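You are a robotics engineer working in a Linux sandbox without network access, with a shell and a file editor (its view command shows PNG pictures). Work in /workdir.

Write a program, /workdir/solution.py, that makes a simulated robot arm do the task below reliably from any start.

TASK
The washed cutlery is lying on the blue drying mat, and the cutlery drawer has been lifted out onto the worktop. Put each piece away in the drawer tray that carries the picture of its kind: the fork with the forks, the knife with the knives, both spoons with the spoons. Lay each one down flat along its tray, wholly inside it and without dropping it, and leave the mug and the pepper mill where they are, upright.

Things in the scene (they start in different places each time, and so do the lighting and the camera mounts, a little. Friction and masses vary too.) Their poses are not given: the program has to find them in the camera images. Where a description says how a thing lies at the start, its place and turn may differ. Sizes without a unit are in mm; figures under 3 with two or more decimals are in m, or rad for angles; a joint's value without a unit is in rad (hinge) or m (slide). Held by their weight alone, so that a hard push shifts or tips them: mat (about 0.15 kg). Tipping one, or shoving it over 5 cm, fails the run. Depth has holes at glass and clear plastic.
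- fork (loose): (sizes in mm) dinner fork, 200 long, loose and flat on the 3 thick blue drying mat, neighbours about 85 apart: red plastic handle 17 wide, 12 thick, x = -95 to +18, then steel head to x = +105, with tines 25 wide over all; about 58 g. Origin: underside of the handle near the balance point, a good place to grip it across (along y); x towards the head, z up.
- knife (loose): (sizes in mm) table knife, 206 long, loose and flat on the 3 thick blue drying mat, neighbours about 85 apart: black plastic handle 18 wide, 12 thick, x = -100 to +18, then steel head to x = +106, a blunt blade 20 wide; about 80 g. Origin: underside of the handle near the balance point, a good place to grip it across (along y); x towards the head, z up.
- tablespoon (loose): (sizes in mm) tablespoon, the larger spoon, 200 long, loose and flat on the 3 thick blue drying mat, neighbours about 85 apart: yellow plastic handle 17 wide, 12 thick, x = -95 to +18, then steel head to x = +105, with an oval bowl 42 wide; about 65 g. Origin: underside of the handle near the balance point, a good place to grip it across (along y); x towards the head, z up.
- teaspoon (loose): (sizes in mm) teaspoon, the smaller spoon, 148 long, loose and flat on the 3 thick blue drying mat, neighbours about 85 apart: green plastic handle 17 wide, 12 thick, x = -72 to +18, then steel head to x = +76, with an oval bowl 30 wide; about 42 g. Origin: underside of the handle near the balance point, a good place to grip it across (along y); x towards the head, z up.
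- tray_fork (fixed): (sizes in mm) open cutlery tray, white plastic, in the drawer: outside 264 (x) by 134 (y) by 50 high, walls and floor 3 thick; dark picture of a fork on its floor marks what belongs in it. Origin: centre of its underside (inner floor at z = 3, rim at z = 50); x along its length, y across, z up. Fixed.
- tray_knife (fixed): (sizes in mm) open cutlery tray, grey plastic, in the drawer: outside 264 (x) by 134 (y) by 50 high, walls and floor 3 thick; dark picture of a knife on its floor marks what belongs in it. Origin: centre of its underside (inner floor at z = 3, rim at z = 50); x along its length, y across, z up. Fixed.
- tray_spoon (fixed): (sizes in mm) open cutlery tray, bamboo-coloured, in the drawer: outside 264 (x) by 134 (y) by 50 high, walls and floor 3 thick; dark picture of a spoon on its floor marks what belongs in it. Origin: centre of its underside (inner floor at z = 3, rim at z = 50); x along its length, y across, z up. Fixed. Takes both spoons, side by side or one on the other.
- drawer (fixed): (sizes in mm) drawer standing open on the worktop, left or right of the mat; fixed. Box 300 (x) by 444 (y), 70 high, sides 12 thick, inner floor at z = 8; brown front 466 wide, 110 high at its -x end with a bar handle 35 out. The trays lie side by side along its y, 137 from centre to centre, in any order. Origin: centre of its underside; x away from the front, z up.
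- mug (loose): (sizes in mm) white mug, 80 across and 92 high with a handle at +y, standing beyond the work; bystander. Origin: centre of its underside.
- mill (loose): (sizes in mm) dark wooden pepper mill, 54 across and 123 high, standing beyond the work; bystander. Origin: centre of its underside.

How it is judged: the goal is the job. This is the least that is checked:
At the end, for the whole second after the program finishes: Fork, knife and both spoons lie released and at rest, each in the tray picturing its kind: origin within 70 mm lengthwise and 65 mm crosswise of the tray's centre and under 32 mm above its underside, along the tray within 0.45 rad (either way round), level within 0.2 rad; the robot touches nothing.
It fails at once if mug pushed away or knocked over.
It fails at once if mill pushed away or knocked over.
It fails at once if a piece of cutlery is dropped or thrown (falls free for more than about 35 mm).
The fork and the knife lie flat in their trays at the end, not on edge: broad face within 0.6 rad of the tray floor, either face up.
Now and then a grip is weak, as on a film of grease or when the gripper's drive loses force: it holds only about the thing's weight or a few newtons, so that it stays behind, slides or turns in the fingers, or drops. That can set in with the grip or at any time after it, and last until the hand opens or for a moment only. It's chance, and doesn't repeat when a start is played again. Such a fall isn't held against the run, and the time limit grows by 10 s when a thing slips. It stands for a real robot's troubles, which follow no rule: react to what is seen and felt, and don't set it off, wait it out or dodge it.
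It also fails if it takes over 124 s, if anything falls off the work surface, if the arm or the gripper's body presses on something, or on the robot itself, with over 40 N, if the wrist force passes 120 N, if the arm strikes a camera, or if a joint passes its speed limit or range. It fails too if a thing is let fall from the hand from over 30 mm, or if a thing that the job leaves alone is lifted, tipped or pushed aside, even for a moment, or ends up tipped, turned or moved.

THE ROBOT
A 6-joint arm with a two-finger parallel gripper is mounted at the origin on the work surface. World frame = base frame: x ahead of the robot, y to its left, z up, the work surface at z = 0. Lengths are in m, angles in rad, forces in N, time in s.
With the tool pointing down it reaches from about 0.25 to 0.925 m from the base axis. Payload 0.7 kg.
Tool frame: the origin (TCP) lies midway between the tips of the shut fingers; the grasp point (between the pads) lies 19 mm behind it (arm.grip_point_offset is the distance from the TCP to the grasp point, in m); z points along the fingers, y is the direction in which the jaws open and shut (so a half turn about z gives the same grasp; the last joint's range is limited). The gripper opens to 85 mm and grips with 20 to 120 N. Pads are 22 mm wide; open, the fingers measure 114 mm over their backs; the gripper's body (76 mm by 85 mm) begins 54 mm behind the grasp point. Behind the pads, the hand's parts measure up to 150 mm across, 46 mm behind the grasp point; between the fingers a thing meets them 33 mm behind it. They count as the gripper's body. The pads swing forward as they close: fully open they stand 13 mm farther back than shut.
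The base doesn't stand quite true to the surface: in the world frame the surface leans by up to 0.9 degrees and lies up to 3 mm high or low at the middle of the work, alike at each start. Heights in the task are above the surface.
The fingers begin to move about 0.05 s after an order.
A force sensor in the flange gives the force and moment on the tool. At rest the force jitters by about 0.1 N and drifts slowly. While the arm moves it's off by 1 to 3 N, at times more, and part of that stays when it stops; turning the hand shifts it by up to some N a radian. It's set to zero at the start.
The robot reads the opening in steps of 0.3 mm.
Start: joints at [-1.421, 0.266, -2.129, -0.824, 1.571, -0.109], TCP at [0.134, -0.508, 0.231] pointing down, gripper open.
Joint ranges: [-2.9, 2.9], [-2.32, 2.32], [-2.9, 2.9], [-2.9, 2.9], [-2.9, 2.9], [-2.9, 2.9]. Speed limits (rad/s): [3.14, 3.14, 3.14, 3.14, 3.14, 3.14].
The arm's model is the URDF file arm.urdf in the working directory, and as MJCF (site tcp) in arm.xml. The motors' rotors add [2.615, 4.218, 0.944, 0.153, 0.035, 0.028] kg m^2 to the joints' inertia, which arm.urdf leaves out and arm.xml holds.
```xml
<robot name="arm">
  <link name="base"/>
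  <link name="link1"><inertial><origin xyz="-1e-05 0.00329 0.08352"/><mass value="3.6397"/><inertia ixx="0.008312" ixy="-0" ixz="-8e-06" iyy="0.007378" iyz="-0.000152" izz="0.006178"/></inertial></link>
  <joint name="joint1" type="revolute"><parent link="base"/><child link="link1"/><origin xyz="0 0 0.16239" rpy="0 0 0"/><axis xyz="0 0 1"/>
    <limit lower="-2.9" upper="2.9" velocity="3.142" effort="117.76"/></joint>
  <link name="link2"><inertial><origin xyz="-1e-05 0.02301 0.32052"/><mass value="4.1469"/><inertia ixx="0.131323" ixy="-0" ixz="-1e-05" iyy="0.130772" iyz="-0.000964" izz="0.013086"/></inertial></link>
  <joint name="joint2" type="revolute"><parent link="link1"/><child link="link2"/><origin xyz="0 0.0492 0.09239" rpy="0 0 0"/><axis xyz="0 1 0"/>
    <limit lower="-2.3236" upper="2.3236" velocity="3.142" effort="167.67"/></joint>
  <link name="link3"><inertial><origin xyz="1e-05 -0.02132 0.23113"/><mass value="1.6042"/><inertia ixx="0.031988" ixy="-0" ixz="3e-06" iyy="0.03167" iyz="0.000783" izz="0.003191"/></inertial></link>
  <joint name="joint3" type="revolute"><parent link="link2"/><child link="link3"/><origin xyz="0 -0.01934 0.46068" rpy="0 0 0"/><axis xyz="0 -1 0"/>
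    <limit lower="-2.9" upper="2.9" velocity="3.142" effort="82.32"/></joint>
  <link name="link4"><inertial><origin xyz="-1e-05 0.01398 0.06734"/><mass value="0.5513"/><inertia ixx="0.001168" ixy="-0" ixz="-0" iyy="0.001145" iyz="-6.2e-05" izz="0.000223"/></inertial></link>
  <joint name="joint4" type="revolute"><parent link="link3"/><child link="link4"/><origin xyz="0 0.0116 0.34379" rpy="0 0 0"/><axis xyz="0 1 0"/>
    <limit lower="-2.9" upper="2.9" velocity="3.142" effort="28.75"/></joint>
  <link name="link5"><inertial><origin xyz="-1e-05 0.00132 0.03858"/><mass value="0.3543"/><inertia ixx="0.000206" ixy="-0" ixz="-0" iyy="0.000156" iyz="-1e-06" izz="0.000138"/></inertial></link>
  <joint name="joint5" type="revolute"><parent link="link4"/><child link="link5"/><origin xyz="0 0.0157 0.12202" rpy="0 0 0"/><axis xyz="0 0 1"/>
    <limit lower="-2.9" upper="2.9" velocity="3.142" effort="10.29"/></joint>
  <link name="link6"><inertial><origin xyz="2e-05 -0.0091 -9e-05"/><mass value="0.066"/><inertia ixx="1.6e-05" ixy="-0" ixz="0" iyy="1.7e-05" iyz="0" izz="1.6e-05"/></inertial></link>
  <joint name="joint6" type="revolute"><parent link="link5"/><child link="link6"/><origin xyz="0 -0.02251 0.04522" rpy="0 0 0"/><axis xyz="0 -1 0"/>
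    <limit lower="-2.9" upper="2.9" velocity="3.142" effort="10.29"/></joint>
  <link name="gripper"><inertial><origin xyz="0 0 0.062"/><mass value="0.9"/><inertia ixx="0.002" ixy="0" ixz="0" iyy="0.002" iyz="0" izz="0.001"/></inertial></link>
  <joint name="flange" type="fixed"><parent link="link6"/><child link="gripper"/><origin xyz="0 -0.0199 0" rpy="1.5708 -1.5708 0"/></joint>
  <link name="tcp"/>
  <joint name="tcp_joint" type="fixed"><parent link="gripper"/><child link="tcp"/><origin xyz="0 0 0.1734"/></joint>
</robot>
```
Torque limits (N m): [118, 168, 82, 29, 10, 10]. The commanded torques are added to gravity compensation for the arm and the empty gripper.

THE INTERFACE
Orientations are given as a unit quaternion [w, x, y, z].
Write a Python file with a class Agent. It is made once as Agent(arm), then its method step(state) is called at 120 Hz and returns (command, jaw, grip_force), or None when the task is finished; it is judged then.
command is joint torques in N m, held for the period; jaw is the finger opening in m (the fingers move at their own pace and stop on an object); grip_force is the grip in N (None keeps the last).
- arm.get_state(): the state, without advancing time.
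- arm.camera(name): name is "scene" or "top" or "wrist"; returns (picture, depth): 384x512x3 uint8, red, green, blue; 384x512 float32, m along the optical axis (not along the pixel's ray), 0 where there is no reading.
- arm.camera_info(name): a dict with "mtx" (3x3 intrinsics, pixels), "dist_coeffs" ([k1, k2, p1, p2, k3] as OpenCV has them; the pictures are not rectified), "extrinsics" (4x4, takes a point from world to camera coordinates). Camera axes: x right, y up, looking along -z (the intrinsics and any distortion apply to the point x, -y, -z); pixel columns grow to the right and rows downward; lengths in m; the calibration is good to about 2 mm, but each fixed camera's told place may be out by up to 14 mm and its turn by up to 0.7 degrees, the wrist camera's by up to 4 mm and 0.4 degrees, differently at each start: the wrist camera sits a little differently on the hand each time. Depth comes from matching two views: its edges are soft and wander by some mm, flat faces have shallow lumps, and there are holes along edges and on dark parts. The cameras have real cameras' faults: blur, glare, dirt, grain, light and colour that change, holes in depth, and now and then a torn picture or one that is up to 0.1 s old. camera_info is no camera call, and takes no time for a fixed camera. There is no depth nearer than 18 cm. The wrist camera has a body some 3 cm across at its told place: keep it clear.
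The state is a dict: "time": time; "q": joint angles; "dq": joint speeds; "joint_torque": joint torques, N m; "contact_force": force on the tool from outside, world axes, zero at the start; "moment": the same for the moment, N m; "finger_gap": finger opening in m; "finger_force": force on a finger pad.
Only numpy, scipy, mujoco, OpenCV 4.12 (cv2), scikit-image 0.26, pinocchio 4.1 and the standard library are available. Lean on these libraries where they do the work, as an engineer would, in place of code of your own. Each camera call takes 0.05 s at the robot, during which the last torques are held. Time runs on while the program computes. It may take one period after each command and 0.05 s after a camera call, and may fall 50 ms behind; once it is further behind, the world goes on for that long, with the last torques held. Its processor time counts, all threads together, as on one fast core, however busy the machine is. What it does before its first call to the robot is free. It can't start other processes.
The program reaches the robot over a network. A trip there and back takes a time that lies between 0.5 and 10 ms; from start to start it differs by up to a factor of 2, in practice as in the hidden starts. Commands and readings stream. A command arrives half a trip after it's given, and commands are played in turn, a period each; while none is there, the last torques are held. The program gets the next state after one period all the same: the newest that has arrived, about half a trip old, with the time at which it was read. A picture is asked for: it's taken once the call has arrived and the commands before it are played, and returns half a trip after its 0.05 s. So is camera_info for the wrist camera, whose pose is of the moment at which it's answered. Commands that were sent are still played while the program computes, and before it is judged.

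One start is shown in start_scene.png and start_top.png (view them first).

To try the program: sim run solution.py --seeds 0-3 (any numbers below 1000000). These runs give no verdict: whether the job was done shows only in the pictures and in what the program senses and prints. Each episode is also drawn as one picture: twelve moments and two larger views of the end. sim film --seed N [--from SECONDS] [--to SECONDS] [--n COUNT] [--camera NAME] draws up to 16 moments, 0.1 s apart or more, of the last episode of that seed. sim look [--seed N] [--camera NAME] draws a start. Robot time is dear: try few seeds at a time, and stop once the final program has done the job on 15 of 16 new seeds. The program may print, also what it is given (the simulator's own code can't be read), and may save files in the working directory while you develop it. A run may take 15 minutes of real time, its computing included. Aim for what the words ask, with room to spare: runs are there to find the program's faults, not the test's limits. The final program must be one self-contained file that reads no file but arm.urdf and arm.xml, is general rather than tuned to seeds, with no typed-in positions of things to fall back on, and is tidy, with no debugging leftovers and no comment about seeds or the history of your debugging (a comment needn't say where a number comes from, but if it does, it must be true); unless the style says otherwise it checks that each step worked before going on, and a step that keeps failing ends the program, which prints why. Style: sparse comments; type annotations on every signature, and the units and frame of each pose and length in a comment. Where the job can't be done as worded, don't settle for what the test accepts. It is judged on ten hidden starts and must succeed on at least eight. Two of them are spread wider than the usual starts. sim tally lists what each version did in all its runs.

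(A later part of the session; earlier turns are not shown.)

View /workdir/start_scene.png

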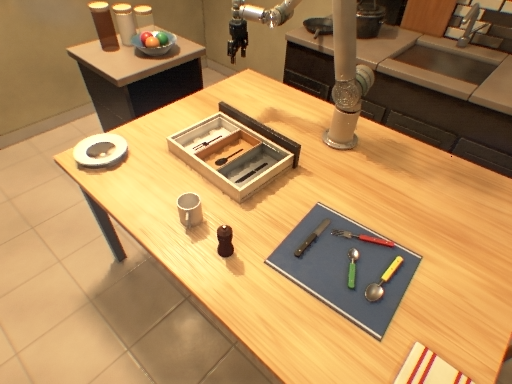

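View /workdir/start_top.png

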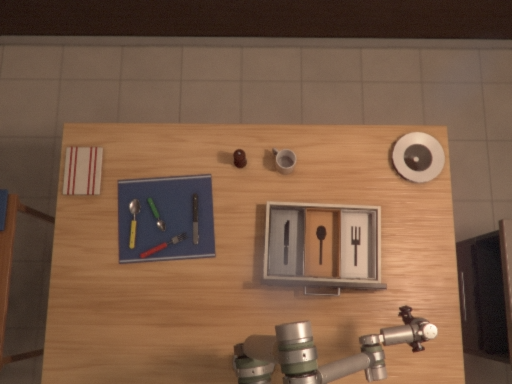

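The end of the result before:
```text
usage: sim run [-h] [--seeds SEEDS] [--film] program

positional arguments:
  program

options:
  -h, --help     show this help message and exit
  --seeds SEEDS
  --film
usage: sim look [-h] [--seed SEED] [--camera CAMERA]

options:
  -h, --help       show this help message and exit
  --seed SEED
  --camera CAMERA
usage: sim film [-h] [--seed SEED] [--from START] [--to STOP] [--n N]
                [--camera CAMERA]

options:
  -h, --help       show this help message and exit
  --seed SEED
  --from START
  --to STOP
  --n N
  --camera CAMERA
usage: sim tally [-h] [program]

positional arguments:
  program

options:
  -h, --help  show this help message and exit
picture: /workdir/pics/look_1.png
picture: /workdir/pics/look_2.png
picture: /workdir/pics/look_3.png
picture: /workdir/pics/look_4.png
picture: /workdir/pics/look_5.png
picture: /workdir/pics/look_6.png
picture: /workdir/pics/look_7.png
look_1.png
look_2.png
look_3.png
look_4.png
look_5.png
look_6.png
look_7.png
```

```bash
cd /workdir; for s in 7 8 9 10 11 12; do sim look --seed $s --camera top; done; python -c "
import cv2,numpy as np
im=[cv2.imread(f'pics/look_{i}.png') for i in [1,2,3,4,5,6,8,9,10,11,12,13]]
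print(im[0].shape)
cv2.imwrite('m.png',np.vstack([np.hstack(im[i:i+3]) for i in (0,3,6,9)]))"
```

View /workdir/m.png

View /workdir/pics/look_7.png

```text
picture: /workdir/pics/look_8.png
picture: /workdir/pics/look_9.png
picture: /workdir/pics/look_10.png
picture: /workdir/pics/look_11.png
picture: /workdir/pics/look_12.png
picture: /workdir/pics/look_13.png
(384, 512, 3)
```

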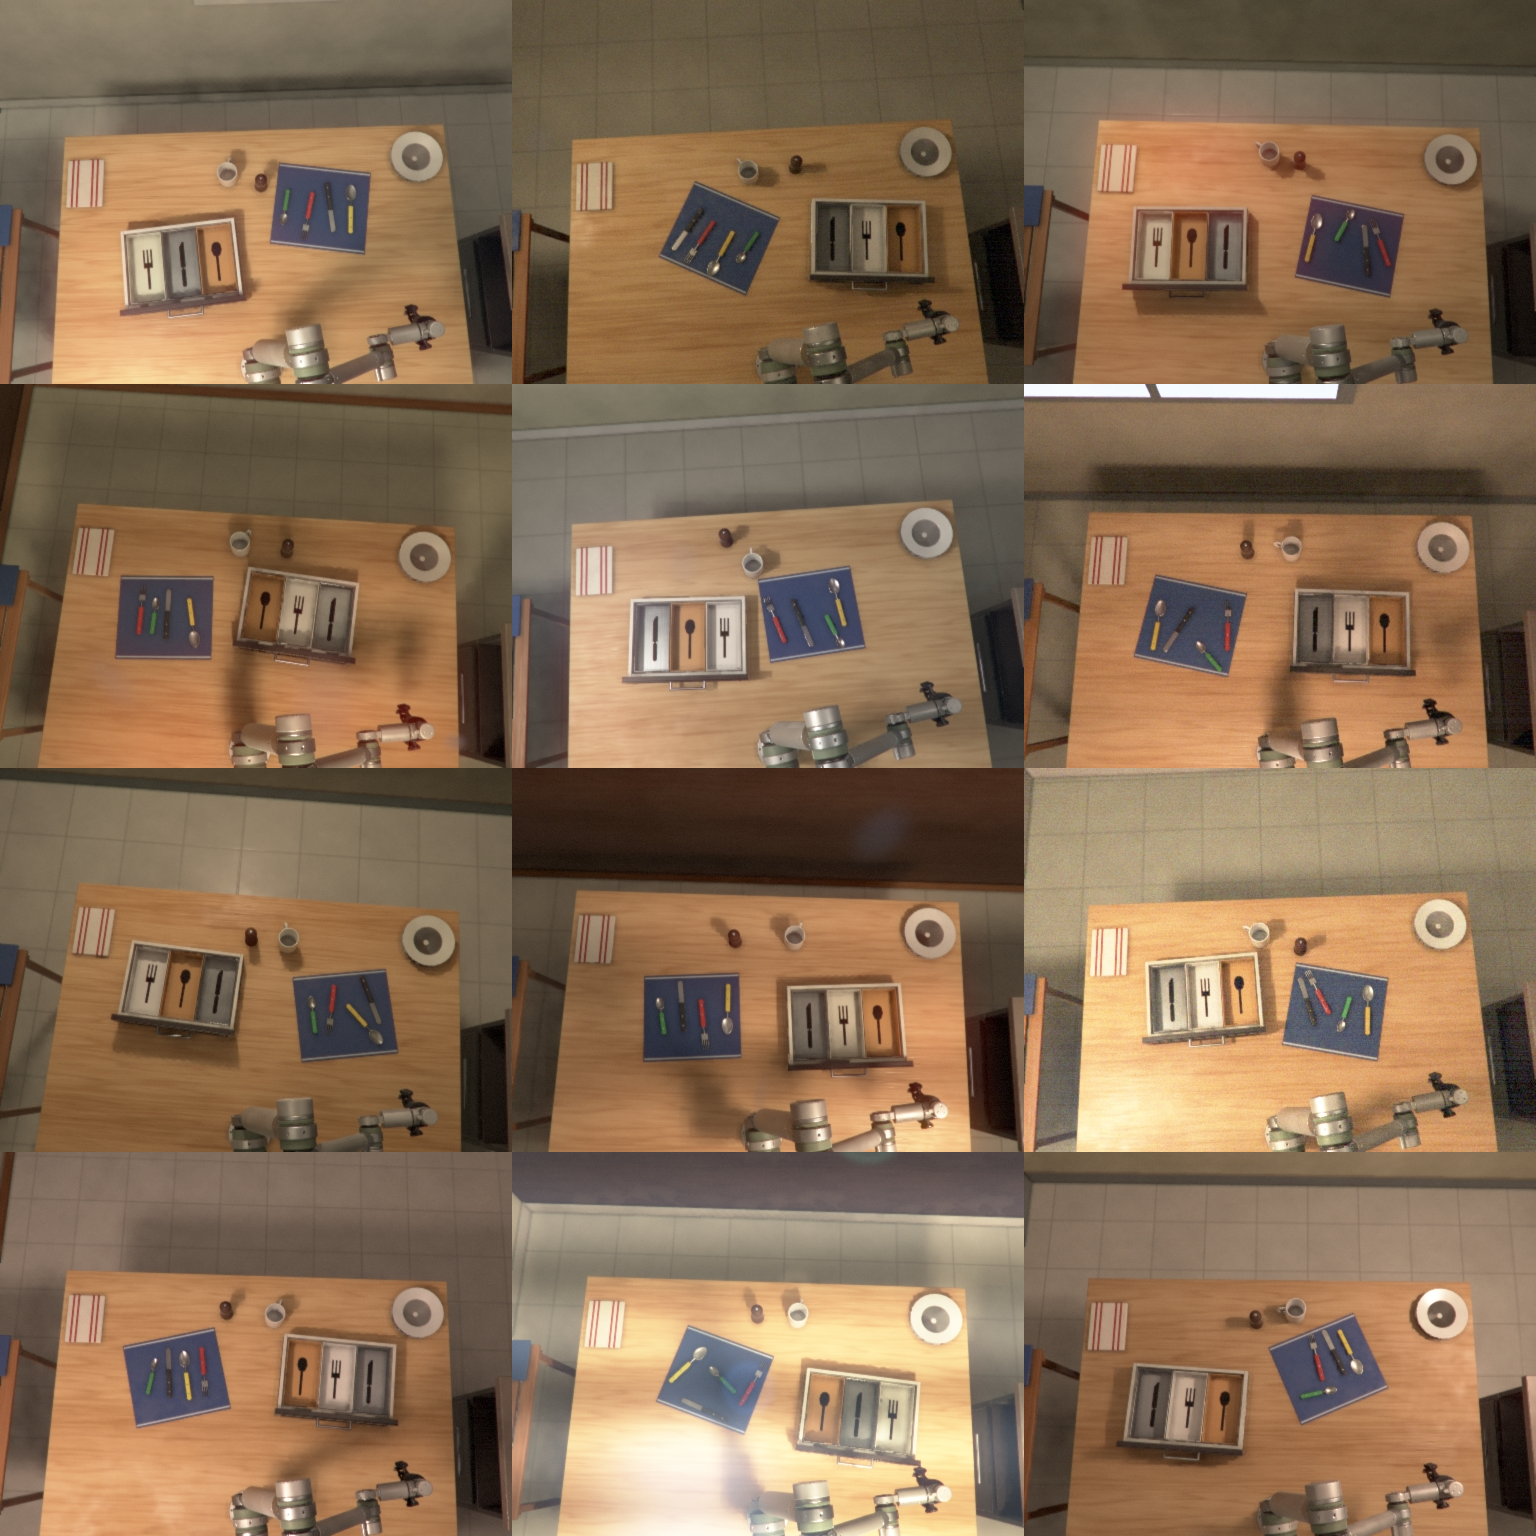

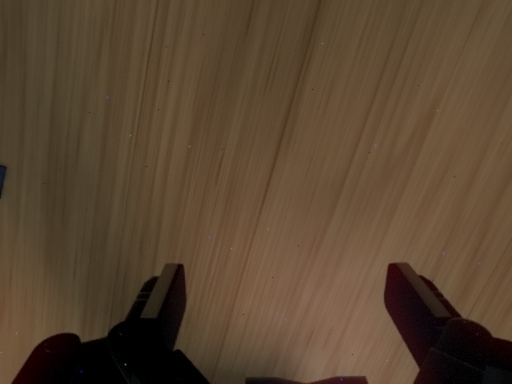

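```bash
cd /workdir; mkdir -p d; cat > probe.py <<'E'
import numpy as np, pickle, time, os
class Agent:
    def __init__(s, arm):
        s.arm=arm
        print([a for a in dir(arm) if not a.startswith('_')], arm.grip_point_offset)
    def step(s, st):
        D={'st':st}
        for n in ('top','scene','wrist'):
            D[n]=s.arm.camera(n)+(s.arm.camera_info(n),)
            print(n,D[n][2])
        print(st, s.arm.get_state())
        pickle.dump(D,open(f'd/p{len(os.listdir("d"))}.pkl','wb'))
        return None
E
sim run probe.py --seeds 1-2; ls d
```

```text
seed 1: ran (1.46 s)
  peaks (forces smoothed over 0.04 s; joint_speed as a share of its limit): {'wrist_N': 0.03, 'joint_speed': 0.0}
  printed:
    ['PlanningError', 'camera', 'camera_info', 'get_state', 'grip_point_offset'] 0.0187
    top {'mtx': array([[486.72      ,   0.        , 260.40666667],
           [  0.        , 486.72      , 207.5       ],
           [  0.        ,   0.        ,   1.        ]]), 'dist_coeffs': array([-0.0055,  0.    ,  0.    ,  0.    ,  0.    ]), 'extrinsics': array([[-3.23435452e-02, -9.99476626e-01, -6.08392130e-04,
             2.93625095e-02],
           [ 9.78564689e-01, -3.17906799e-02,  2.03471136e-01,
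            -5.85711070e-01],
           [-2.03383985e-01,  5.98562683e-03,  9.79080756e-01,
            -1.84712556e+00],
           [ 0.00000000e+00,  0.00000000e+00,  0.00000000e+00,
             1.00000000e+00]])}
    scene {'mtx': array([[320.08,   0.  , 248.14],
           [  0.  , 320.08, 198.46],
           [  0.  ,   0.  ,   1.  ]]), 'dist_coeffs': array([0.028, 0.   , 0.   , 0.   , 0.   ]), 'extrinsics': array([[-0.64520194,  0.76400772, -0.00258176,  0.38232336],
           [-0.56151931, -0.47190427,  0.6797076 ,  0.32481764],
           [ 0.51808351,  0.43999837,  0.73347863, -1.43903854],
           [ 0.        ,  0.        ,  0.        ,  1.        ]])}
    wrist {'mtx': array([[350.57066667,   0.        , 255.5       ],
           [  0.        , 351.584     , 191.5       ],
           [  0.        ,   0.        ,   1.        ]]), 'dist_coeffs': array([-0.063,  0.06 ,  0.   ,  0.   ,  0.   ]), 'extrinsics': array([[-9.66576095e-01, -2.56379376e-01,  5.17866047e-04,
             1.30728972e-02],
           [ 2.42764013e-01, -9.15890581e-01, -3.19703109e-01,
            -4.55427205e-01],
           [ 8.24395922e-02, -3.08891664e-01,  9.47517627e-01,
            -5.46869412e-01],
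           [ 0.00000000e+00,  0.00000000e+00,  0.00000000e+00,
             1.00000000e+00]])}
    {'time': 0.0, 'q': array([-1.42110305,  0.26621361, -2.1290604 , -0.82312383,  1.57079969,
           -0.10909818]), 'dq': array([-2.49779100e-04,  2.59960077e-04, -1.14622765e-03, -6.49669533e-05,
            1.43601416e-03,  1.10750674e-03]), 'joint_torque': array([  0.15408645, -16.94784738,   9.08779496,  -2.55037093,
             0.04671111,   0.04490812]), 'contact_force': array([0., 0., 0.]), 'moment': array([0.00699288, 0.00466165, 0.002635  ]), 'finger_force': 0.0, 'finger_gap': 0.085428} {'time': 0.1583, 'q': array([-1.42110348,  0.26621208, -2.12906035, -0.82312345,  1.57079927,
           -0.10910509]), 'dq': array([ 0.00083448, -0.00123161,  0.00091132,  0.00058612,  0.00061152,
           -0.00016991]), 'joint_torque': array([ 6.73232572e-02, -1.70844661e+01,  9.11802344e+00, -2.44226514e+00,
           -3.53092633e-02,  1.57102659e-02]), 'contact_force': array([ 0.04437581,  0.22089964, -0.14680371]), 'moment': array([-0.00101103, -0.00871187,  0.00197809]), 'finger_force': 0.0, 'finger_gap': 0.085428}
seed 2: ran (1.46 s)
  peaks (forces smoothed over 0.04 s; joint_speed as a share of its limit): {'wrist_N': 0.03, 'joint_speed': 0.0}
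  printed:
    ['PlanningError', 'camera', 'camera_info', 'get_state', 'grip_point_offset'] 0.0187
    top {'mtx': array([[486.72      ,   0.        , 260.40666667],
           [  0.        , 486.72      , 207.5       ],
           [  0.        ,   0.        ,   1.        ]]), 'dist_coeffs': array([-0.0055,  0.    ,  0.    ,  0.    ,  0.    ]), 'extrinsics': array([[-0.06112697, -0.99802875,  0.01421623,  0.02069467],
           [ 0.97671283, -0.05687462,  0.20687514, -0.61152967],
           [-0.20565879,  0.02653083,  0.97826406, -1.85585125],
           [ 0.        ,  0.        ,  0.        ,  1.        ]])}
    scene {'mtx': array([[320.08,   0.  , 248.14],
           [  0.  , 320.08, 198.46],
           [  0.  ,   0.  ,   1.  ]]), 'dist_coeffs': array([0.028, 0.   , 0.   , 0.   , 0.   ]), 'extrinsics': array([[-0.66104107,  0.75002726, -0.02199561,  0.40751485],
           [-0.55641618, -0.47031256,  0.68498696,  0.3184817 ],
           [ 0.50341408,  0.46504323,  0.72822322, -1.46702788],
           [ 0.        ,  0.        ,  0.        ,  1.        ]])}
    wrist {'mtx': array([[350.57066667,   0.        , 255.5       ],
           [  0.        , 351.584     , 191.5       ],
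           [  0.        ,   0.        ,   1.        ]]), 'dist_coeffs': array([-0.063,  0.06 ,  0.   ,  0.   ,  0.   ]), 'extrinsics': array([[-9.66576095e-01, -2.56379376e-01,  5.17866047e-04,
             1.30749332e-02],
           [ 2.42764013e-01, -9.15890581e-01, -3.19703109e-01,
            -4.55435644e-01],
           [ 8.24395922e-02, -3.08891664e-01,  9.47517627e-01,
            -5.46864094e-01],
           [ 0.00000000e+00,  0.00000000e+00,  0.00000000e+00,
             1.00000000e+00]])}
    {'time': 0.0, 'q': array([-1.42109886,  0.26621371, -2.1290584 , -0.82312102,  1.5707963 ,
           -0.10909568]), 'dq': array([-0.00041445, -0.00056448,  0.00082108,  0.00046642,  0.00079618,
           -0.00101562]), 'joint_torque': array([ 1.43774278e-01, -1.69904710e+01,  9.06197285e+00, -2.55851593e+00,
           -2.33500525e-03, -3.49528418e-02]), 'contact_force': array([0., 0., 0.]), 'moment': array([-0.00010735,  0.00101591,  0.00076609]), 'finger_force': 0.0, 'finger_gap': 0.085428} {'time': 0.1583, 'q': array([-1.42110277,  0.26621402, -2.1290607 , -0.82311855,  1.57080026,
           -0.10910006]), 'dq': array([ 0.00062209, -0.00018224, -0.00059818, -0.00078966,  0.00037002,
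            0.00032524]), 'joint_torque': array([ 1.30349242e-01, -1.70506392e+01,  9.17873820e+00, -2.50270804e+00,
            1.10454715e-02,  8.01964595e-03]), 'contact_force': array([-0.30315638,  0.19830883,  0.10149204]), 'moment': array([-0.00087606,  0.00359487,  0.00277167]), 'finger_force': 0.0, 'finger_gap': 0.085428}
2 run
p0.pkl
p1.pkl
```

```bash
cd /workdir; cat > a.py <<'E'
import pickle,numpy as np,mujoco,cv2
np.set_printoptions(precision=4,suppress=True)
m=mujoco.MjModel.from_xml_path('arm.xml');d=mujoco.MjData(m)
D=pickle.load(open('d/p0.pkl','rb'))
d.qpos[:]=D['st']['q'];mujoco.mj_forward(m,d)
T=np.eye(4);T[:3,:3]=d.site_xmat[0].reshape(3,3);T[:3,3]=d.site_xpos[0];print(T)
print(np.linalg.inv(T)@np.linalg.inv(D['wrist'][2]['extrinsics']))
for n in('top','scene'):print(np.linalg.inv(D[n][2]['extrinsics']))
out=[]
for n in ('top','scene','wrist'):
    im,dep,I=D[n]
    u,v=np.meshgrid(np.arange(512),np.arange(384))
    p=cv2.undistortPoints(np.stack([u,v],-1).reshape(-1,1,2).astype(float),I['mtx'],I['dist_coeffs']).reshape(384,512,2)
    P=np.stack([p[...,0]*dep,-p[...,1]*dep,-dep],-1)
    W=np.linalg.inv(I['extrinsics']);P=P@W[:3,:3].T+W[:3,3]
    z=cv2.applyColorMap(np.clip((P[...,2]+.03)/.15*255,0,255).astype('uint8'),cv2.COLORMAP_TURBO);z[dep==0]=0
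    out.append(np.vstack([im[...,::-1],z]))
cv2.imwrite('m.png',np.hstack(out))
E
python a.py
```

View /workdir/m.png

```text
[[ 0.2559 -0.9667 -0.0002  0.1343]
 [-0.9667 -0.2559  0.0013 -0.5072]
 [-0.0013 -0.0002 -1.      0.2308]
 [ 0.      0.      0.      1.    ]]
[[ 0.0005  0.9479  0.3184  0.0815]
 [ 1.     -0.0002 -0.0008 -0.0135]
 [-0.0007  0.3184 -0.9479 -0.1419]
 [ 0.      0.      0.      1.    ]]
[[-0.0323  0.9786 -0.2034  0.1984]
 [-0.9995 -0.0318  0.006   0.0218]
 [-0.0006  0.2035  0.9791  1.9277]
 [ 0.      0.      0.      1.    ]]
[[-0.6452 -0.5615  0.5181  1.1746]
 [ 0.764  -0.4719  0.44    0.4944]
 [-0.0026  0.6797  0.7335  0.8357]
 [ 0.      0.      0.      1.    ]]
```

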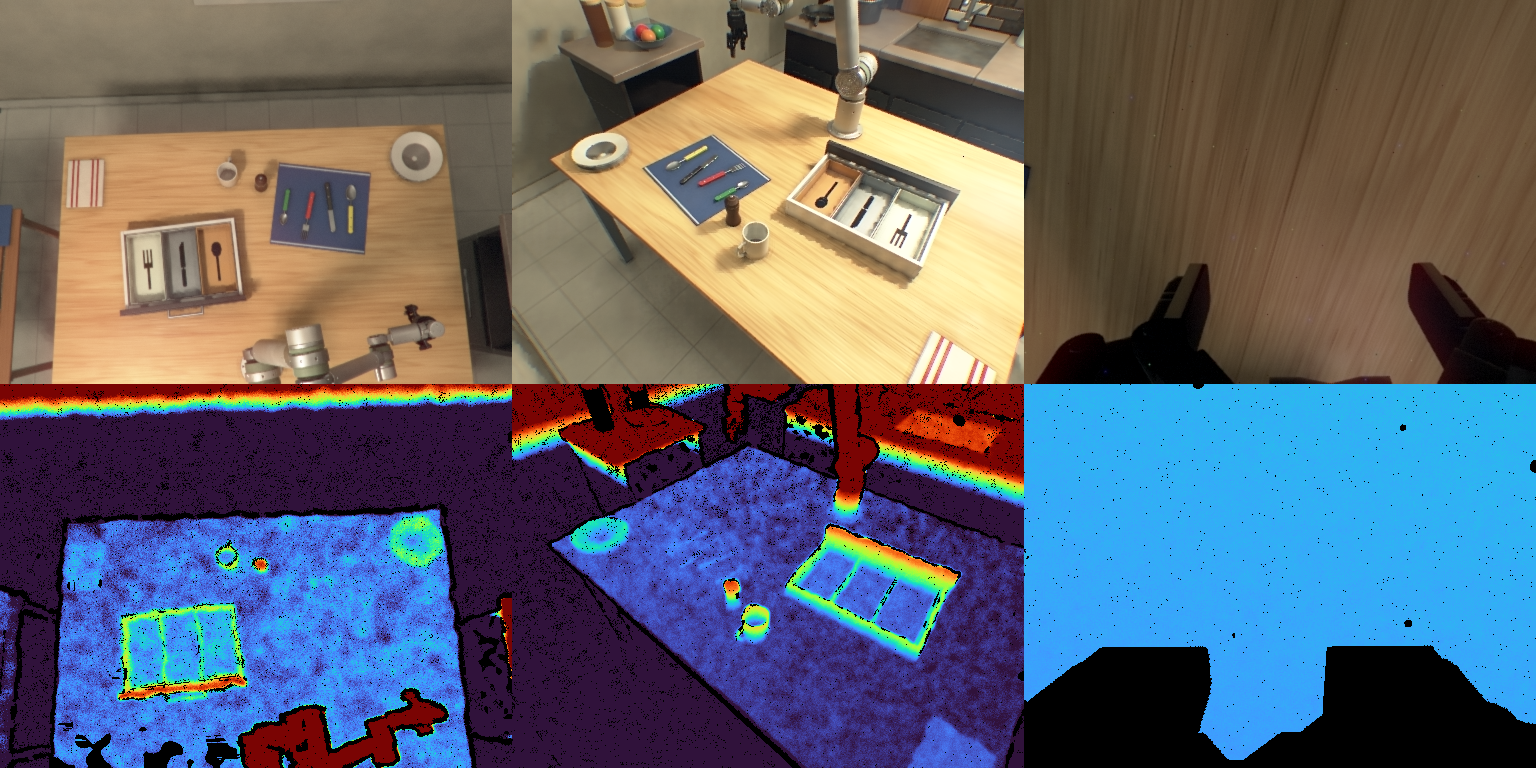

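```bash
cd /workdir; cat > base.py <<'E'
from __future__ import annotations
import numpy as np, cv2, mujoco, pickle, os, time
DT=1/120
def rot2(a): return np.array([[np.cos(a),-np.sin(a)],[np.sin(a),np.cos(a)]])
def wrap(a,p=2*np.pi): return (a+p/2)%p-p/2
def down(yaw):
    c,s=np.cos(yaw),np.sin(yaw); return np.array([[c,s,0],[s,-c,0],[0,0,-1.]])
_r={}
def cloud(dep,I):
    k=I['mtx'].tobytes()
    if k not in _r:
        u,v=np.meshgrid(np.arange(512.),np.arange(384.))
        p=cv2.undistortPoints(np.stack([u,v],-1).reshape(-1,1,2),I['mtx'],I['dist_coeffs']).reshape(384,512,2)
        _r[k]=np.dstack([p[...,0],-p[...,1],-np.ones((384,512))])
    W=np.linalg.inv(I['extrinsics'])
    return (_r[k]*dep[...,None])@W[:3,:3].T+W[:3,3]
def coarse(im,dep,I):
    P=cloud(dep,I); ok=(dep>0)&(P[...,0]>.2)&(P[...,0]<1.0)&(abs(P[...,1])<.75)
    flat=ok&(abs(P[...,2])<.04)
    f=im.astype(np.float32)
    blue=(flat&(f[...,2]>f[...,0]*1.05)).astype(np.uint8)
    blue=cv2.morphologyEx(blue,cv2.MORPH_CLOSE,np.ones((7,7)))
    n,l,st,_=cv2.connectedComponentsWithStats(blue); m=(l==1+np.argmax(st[1:,4]))&flat
    mat=P[m][:,:2].mean(0)
    z=P[...,2]-np.median(P[flat][:,2])
    hi=(ok&(z>.035)&(z<.14)).astype(np.uint8)
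    hi=cv2.morphologyEx(hi,cv2.MORPH_CLOSE,np.ones((3,3)))
    n,l,st,_=cv2.connectedComponentsWithStats(hi); m=(l==1+np.argmax(st[1:,4]))&ok
    r=cv2.minAreaRect(P[m][:,:2].astype(np.float32))
    return mat,np.array(r[0]),wrap(np.radians(r[2]),np.pi/2)
class Agent:
    def __init__(s,arm):
        s.arm=arm; s.m=mujoco.MjModel.from_xml_path('arm.xml'); s.d=mujoco.MjData(s.m)
        s.J=np.zeros((6,6)); s.M=np.zeros((6,6)); s.I=np.zeros(6); s.jaw=.085; s.grip=30; s.g=None; s.log=[]; s.shots=[]
    def fk(s,q):
        s.d.qpos[:]=q; mujoco.mj_kinematics(s.m,s.d); mujoco.mj_comPos(s.m,s.d)
        return s.d.site_xpos[0].copy(),s.d.site_xmat[0].reshape(3,3).copy()
    def ik(s,pose,q):
        R=down(pose[3])
        for _ in range(2):
            p,r=s.fk(q); mujoco.mj_jacSite(s.m,s.d,s.J[:3],s.J[3:],0)
            e=np.r_[pose[:3]-p,cv2.Rodrigues(R@r.T)[0].ravel()]
            q=q+np.linalg.solve(s.J.T@s.J+1e-5*np.eye(6),s.J.T@e)
        return q
    def servo(s,q,v,a):
        st=s.st; s.d.qpos[:]=st['q']; s.d.qvel[:]=v; mujoco.mj_forward(s.m,s.d); mujoco.mj_fullM(s.m,s.d,s.M) if False else None
        M=np.zeros((6,6))
        for i in range(6): mujoco.mj_mulM(s.m,s.d,M[i],np.eye(6)[i])
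        b=s.d.qfrc_bias.copy(); s.d.qvel[:]=0; mujoco.mj_forward(s.m,s.d); b-=s.d.qfrc_bias
        e=q-st['q']; w=np.array([22,22,22,26,30,30.])
        s.I=np.clip(s.I+M@(w**2*e)*5*DT,-np.array([8,10,6,2,1,1]),np.array([8,10,6,2,1,1]))
        tau=M@(a+w**2*e+1.7*w*(v-st['dq']))+b+s.I
        s.log.append(np.r_[st['time'],q,v,st['q'],st['dq'],tau,M@a+b,st['contact_force'],st['finger_gap'],st['finger_force'],s.fk(st['q'])[0],s.pose])
        return tau
    def move(s,goal,v=.45,T=None,stop=None):
        goal=np.array(goal,float); p0=s.pose.copy(); dl=goal-p0; L=np.linalg.norm(dl[:3])
        lin=T is not None
        T=T or max(.4,1.875*L/v,np.sqrt(5.8*L/1.8),1.875*abs(dl[3])/2.0)
        n=int(T/DT); vp=np.zeros(6)
        for i in range(1,n+1):
            u=i/n; s.pose=p0+dl*(u if lin else u**3*(10-15*u+6*u*u))
            q=s.ik(s.pose,s.q); vv=(q-s.q)/DT; a=(vv-vp)/DT*(not lin); vp=vv
            t=s.servo(s.q,vv,a); s.q=q
            yield t
            if stop and stop(): return
    def hold(s,T):
        for _ in range(int(T/DT)): yield s.servo(s.q,np.zeros(6),np.zeros(6))
    def shot(s,n,tag):
        im,dep=s.arm.camera(n); I=s.arm.camera_info(n); s.shots.append((tag,im,dep,I,s.arm.get_state()['q'],s.pose.copy())); return im,dep,I
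    def step(s,st):
        s.st=st
        if s.g is None:
            s.q=st['q'].copy(); p,R=s.fk(s.q); s.pose=np.r_[p,np.arctan2(R[1,0],R[0,0])]; s.g=s.run()
        t=next(s.g,None)
        if t is None:
            pickle.dump((s.shots,np.array(s.log)),open(f'd/r{len(os.listdir("d"))}.pkl','wb')); return None
        return t,s.jaw,s.grip
    def run(s):
        mat,dr,yaw=coarse(*s.shot('top','top')); print(mat,dr,yaw)
        s.jaw=.036
        yield from s.move(np.r_[dr,.36,yaw]); yield from s.hold(.3); s.shot('wrist','drawer')
        yield from s.move(np.r_[dr-.02*rot2(yaw)[:,0],.16,yaw]); yield from s.hold(.3); s.shot('wrist','tray')
        az=np.arctan2(mat[1],mat[0])
        for k in(1,-1):
            yield from s.move(np.r_[mat,.3,az+k*np.pi/2]); yield from s.hold(.3); s.shot('wrist','mat')
        yield from s.move(np.r_[mat,.15,0]); yield from s.hold(.3); s.shot('wrist','near')
        yield from s.hold(.1)
E
sim run base.py --seeds 1,4,11 2>&1 | tail -30; ls d
```

```text
seed 1: ran (15.19 s, 0.12 s of it while the program computed)
  peaks (forces smoothed over 0.04 s; joint_speed as a share of its limit): {'wrist_N': 1.85, 'joint_speed': 0.63}
  printed:
    [ 0.59161437 -0.23146157] [0.36644459 0.32869357] 0.06674345248215818
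seed 4: ran (12.43 s)
  peaks (forces smoothed over 0.04 s; joint_speed as a share of its limit): {'wrist_N': 1.86, 'joint_speed': 0.65}
  printed:
    [0.50173896 0.41130898] [ 0.50666147 -0.15644461] -0.10866016826854086
seed 11: ran (11.87 s)
  peaks (forces smoothed over 0.04 s; joint_speed as a share of its limit): {'wrist_N': 1.85, 'joint_speed': 0.64}
  printed:
    [0.49956041 0.22495101] [ 0.37115613 -0.34375125] -0.12591052791342028
seed 1 drawn, picture: /workdir/pics/film_5_1.png
seed 4 drawn, picture: /workdir/pics/film_5_4.png
seed 11 drawn, picture: /workdir/pics/film_5_11.png
3 run
p0.pkl
p1.pkl
r2.pkl
r3.pkl
r4.pkl
```

```bash
cd /workdir; cat > a.py <<'E'
import pickle,numpy as np,cv2
from base import cloud
np.set_printoptions(precision=4,suppress=True,linewidth=150)
for k in (2,3,4):
    S,L=pickle.load(open(f'd/r{k}.pkl','rb'));out=[]
    for tag,im,dep,I,q,pose in S[1:]:
        if tag=='mat' and len(out)==3: continue
        P=cloud(dep,I)
        z=cv2.applyColorMap(np.clip((P[...,2]+.01)/(.12 if tag in('drawer','tray') else .04)*255,0,255).astype('uint8'),cv2.COLORMAP_TURBO);z[dep==0]=0
        out.append(np.vstack([im[...,::-1],z]))
    cv2.imwrite(f'm{k}.png',np.hstack(out))
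    e=L[:,1:7]-L[:,13:19]; print('maxerr',abs(e).max(0), 'cart',abs(L[:,-7:-4]-L[:,-4:-1]).max(0))
    for j in range(6):
        v=L[:,7+j]; r=L[:,25+j]-L[:,31+j]; m=abs(v)>.05
        print(j,np.linalg.lstsq(np.c_[np.sign(v),v,np.ones(len(v))][m],r[m],rcond=None)[0])
    print(L[-1,-7:-4]-L[-1,-4:-1],L[-1,25:31])
try:
    import matplotlib; print('mpl')
except Exception as e: print(e)
E
python a.py
```

View /workdir/m2.png

View /workdir/m3.png

View /workdir/m4.png

```text
maxerr [0.0061 0.0058 0.0103 0.0184 0.0001 0.0308] cart [0.0048 0.0042 0.0062]
0 [7.1024 3.2816 0.0994]
1 [10.1648  5.5707  0.1052]
2 [ 4.3012  2.9021 -0.0301]
3 [0.9908 0.4755 0.0302]
4 [0. 0. 0.]
5 [ 0.4644  0.3283 -0.0202]
[-0.0001 -0.0002 -0.0002] [-6.3953  8.625  -3.3787 -0.8186  0.1287 -0.0686]
maxerr [0.006  0.0057 0.0112 0.0174 0.0001 0.0319] cart [0.005  0.0046 0.0051]
0 [3.5466 3.4126 3.5466]
1 [9.9371 6.0603 0.1241]
2 [ 4.3812  2.7073 -0.0251]
3 [0.9989 0.469  0.0298]
4 [0. 0. 0.]
5 [ 0.4743  0.3208 -0.019 ]
[-0.0003  0.     -0.0002] [-5.9134  9.27   -3.1576 -0.7703  0.1604 -0.0355]
maxerr [0.0066 0.0062 0.0113 0.0177 0.0001 0.0302] cart [0.0054 0.0046 0.0051]
0 [ 6.8336  3.8649 -0.0338]
1 [9.6659 6.8479 0.0009]
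2 [ 4.3887  2.6598 -0.0057]
3 [0.987  0.4798 0.0176]
4 [0. 0. 0.]
5 [ 0.438   0.3412 -0.0051]
[-0.0001 -0.0001 -0.0001] [ 3.6713  9.1834 -4.0519 -0.9836  0.1786 -0.2324]
No module named 'matplotlib'
```

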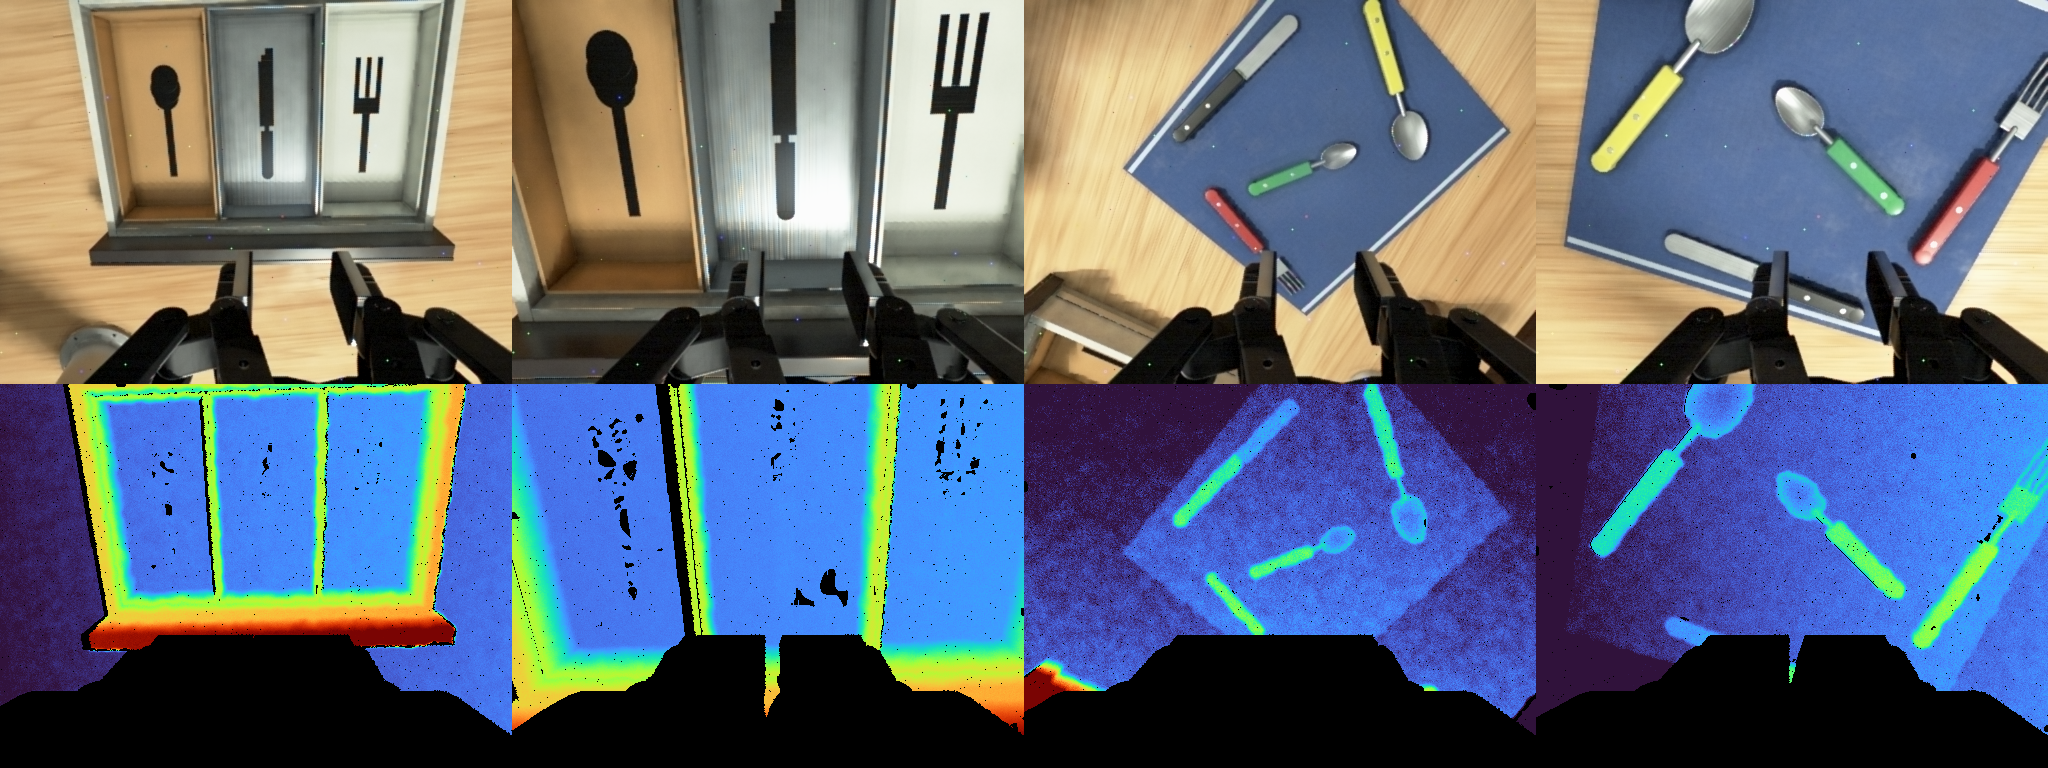

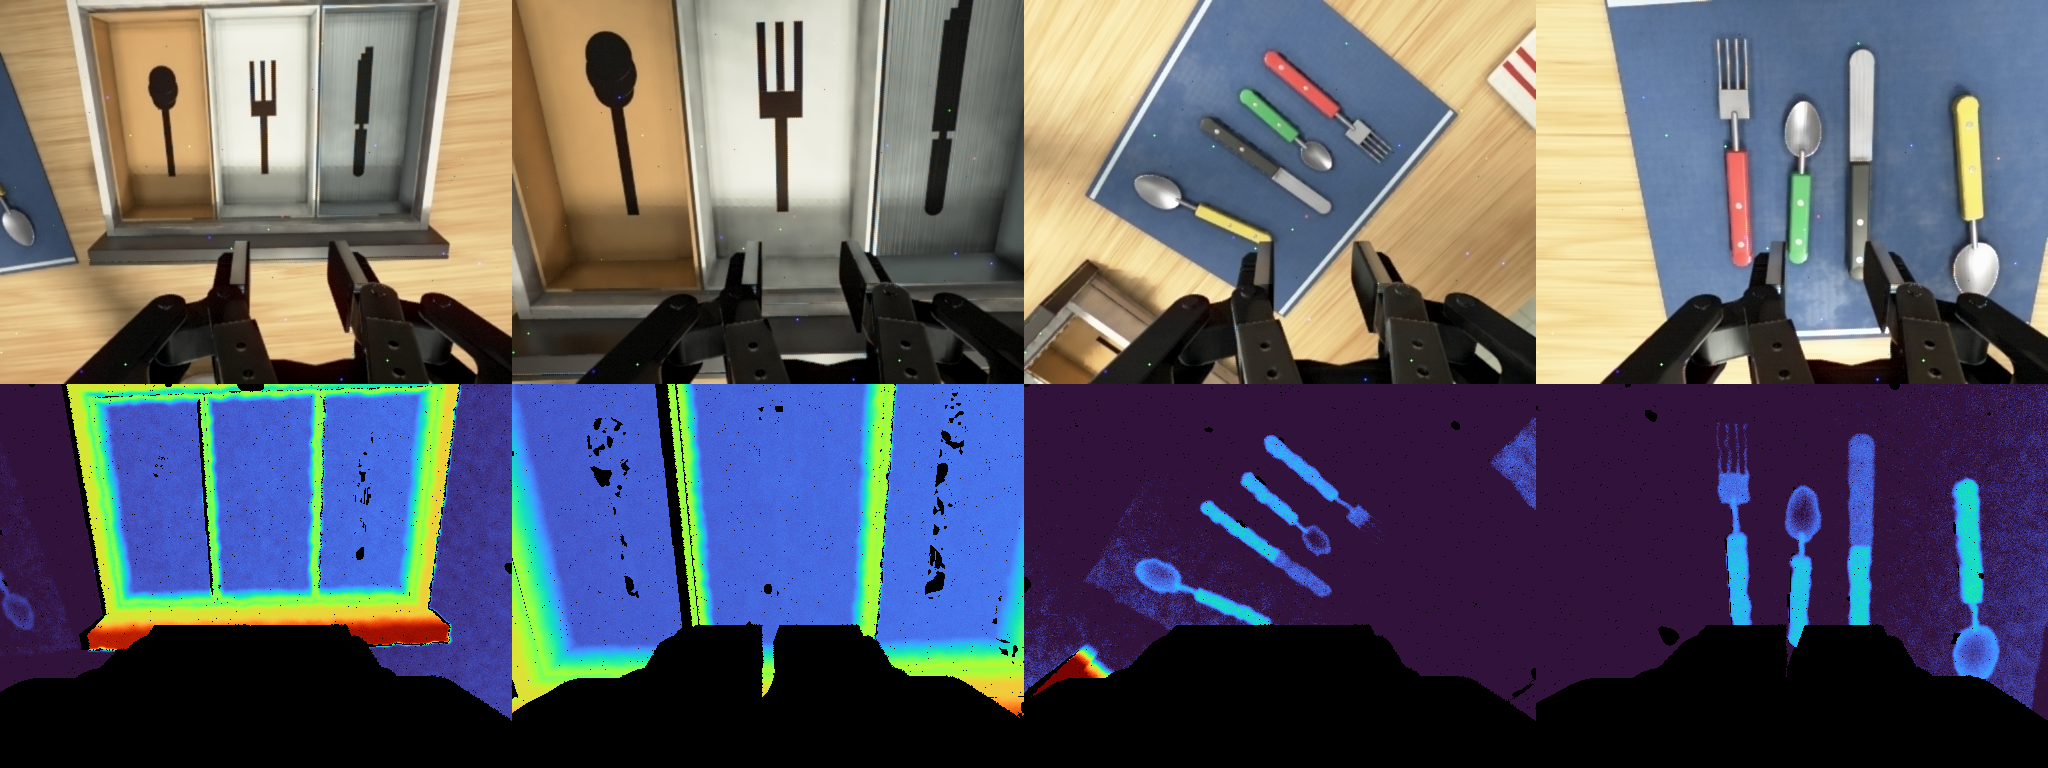

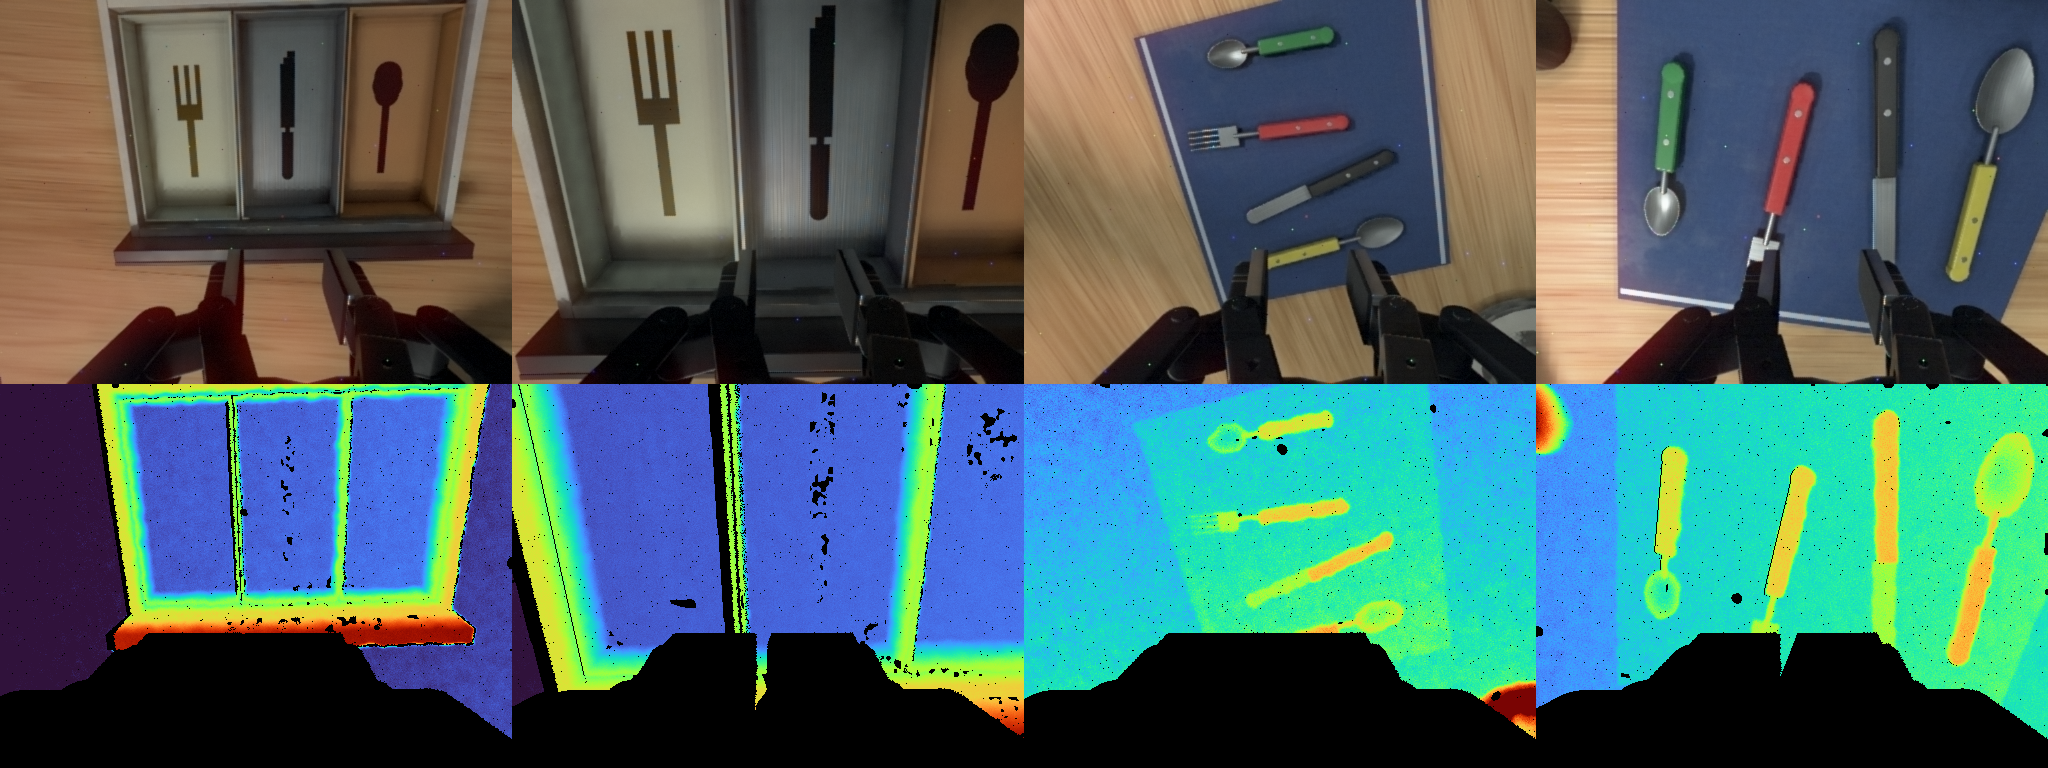

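```bash
cd /workdir; cat > a.py <<'E'
import pickle,numpy as np,cv2
from base import *
np.set_printoptions(precision=4,suppress=True,linewidth=150)
ims=[]
for k in (2,3,4):
    S,L=pickle.load(open(f'd/r{k}.pkl','rb'))
    print('force',L[::70,37:40].round(1).T)
    for tag,im,dep,I,q,pose in S[1:]:
        P=cloud(dep,I)[dep>0]
        if tag in('mat','near'):
            m=im[dep>0].astype(int); P=P[m[:,2]>m[:,0]*1.3]; A=np.c_[P[:,:2]-pose[:2],np.ones(len(P))]; ok=np.ones(len(P),bool)
            for th in(.01,.004,.002,.002):
                c=np.linalg.lstsq(A[ok],P[ok,2],rcond=None)[0]; ok=abs(A@c-P[:,2])<th
            print(tag,c,np.std((A@c-P[:,2])[ok]))
        if tag=='drawer':
            Q=np.c_[(P[:,:2]-pose[:2])@rot2(pose[3]),P[:,2]]
            o=np.zeros((600,1100,3),'uint8')
            for a,sel,y0 in((0,abs(Q[:,1]+.02)<.02,280),(1,abs(Q[:,0])<.02,580)):
                for p in Q[sel]: cv2.circle(o,(int(550+p[a]*2000),int(y0-20-p[2]*2000)),0,(255,255,255))
            for x in range(50,1100,100): cv2.line(o,(x,0),(x,600),(0,90,0))
            ims.append(o)
cv2.imwrite('m.png',np.vstack(ims[:2]))
E
python a.py
```

View /workdir/m.png

```text
force [[ 0.   0.3  1.9  1.3  1.3  1.8  0.4  0.9  0.2 -0.3 -0.   0.6  1.7  1.1 -0.2  0.1  0.8  1.5]
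 [ 0.   0.3  1.1  0.6  0.8  0.1  1.1  2.7  3.1  2.1  2.4  2.9  0.8 -0.2 -0.8 -0.1  0.7  0.7]
 [ 0.  -1.7  0.4  2.1 -0.2  0.3  0.7 -1.1 -0.   0.2  0.1  0.1 -0.2  0.4  0.6 -0.2  0.5  1.2]]
mat [ 0.0055 -0.0131 -0.0058] 0.0008566285542175602
mat [-0.0073 -0.015  -0.0058] 0.0008614332213217033
near [-0.0022 -0.0203 -0.0056] 0.0007318847500374036
force [[ 0.  -0.4  2.   3.3  2.5  2.4  4.   3.4  5.5  4.4  3.8  3.8  4.   6.   2.9  2.1  0.4  1.4  3.2]
 [ 0.  -0.9 -1.8 -1.3 -0.8 -0.2 -1.  -2.7 -0.1  2.8  3.7  3.3  2.7  1.  -0.8 -0.9 -1.  -1.1 -0.8]
 [ 0.  -0.1 -0.2  0.   0.1 -0.3  0.3 -1.2  1.4 -0.8 -0.   0.1  0.1  0.2 -0.4  0.   0.3  1.6  0.2]]
mat [ 0.0006 -0.0167 -0.0123] 0.0008655013606301927
mat [-0.0016 -0.0111 -0.0123] 0.0008683988762393202
near [-0.003  -0.013  -0.0114] 0.0007373555180919244
force [[ 0.  -0.3  1.1  2.3  1.1  1.1  1.   2.1  1.1  1.5  0.7 -1.8 -1.5 -2.1 -1.5 -0.6  1.7  0.4 -1.9 -2.2 -0.9  1.   2.   1.5]
 [ 0.   0.2  0.1  1.6  4.4  4.6  4.   4.2  4.7  4.8  6.2  4.1  5.2  6.6  6.7  6.1  4.1  0.6  0.2 -0.3 -0.6  1.7  3.9  4.6]
 [ 0.  -1.3  0.5  0.8  0.4 -1.  -0.1  1.6 -1.2  1.1 -0.1  0.2 -0.4  0.1  0.1 -0.2 -0.4  0.3 -0.3 -0.2  0.7  1.6  0.9  0.4]]
mat [-0.0024 -0.0155  0.0034] 0.0008548508205307559
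mat [ 0.0015 -0.0122  0.0034] 0.0008555622293669654
near [-0.0028 -0.0129  0.0034] 0.0007272679162353068
```

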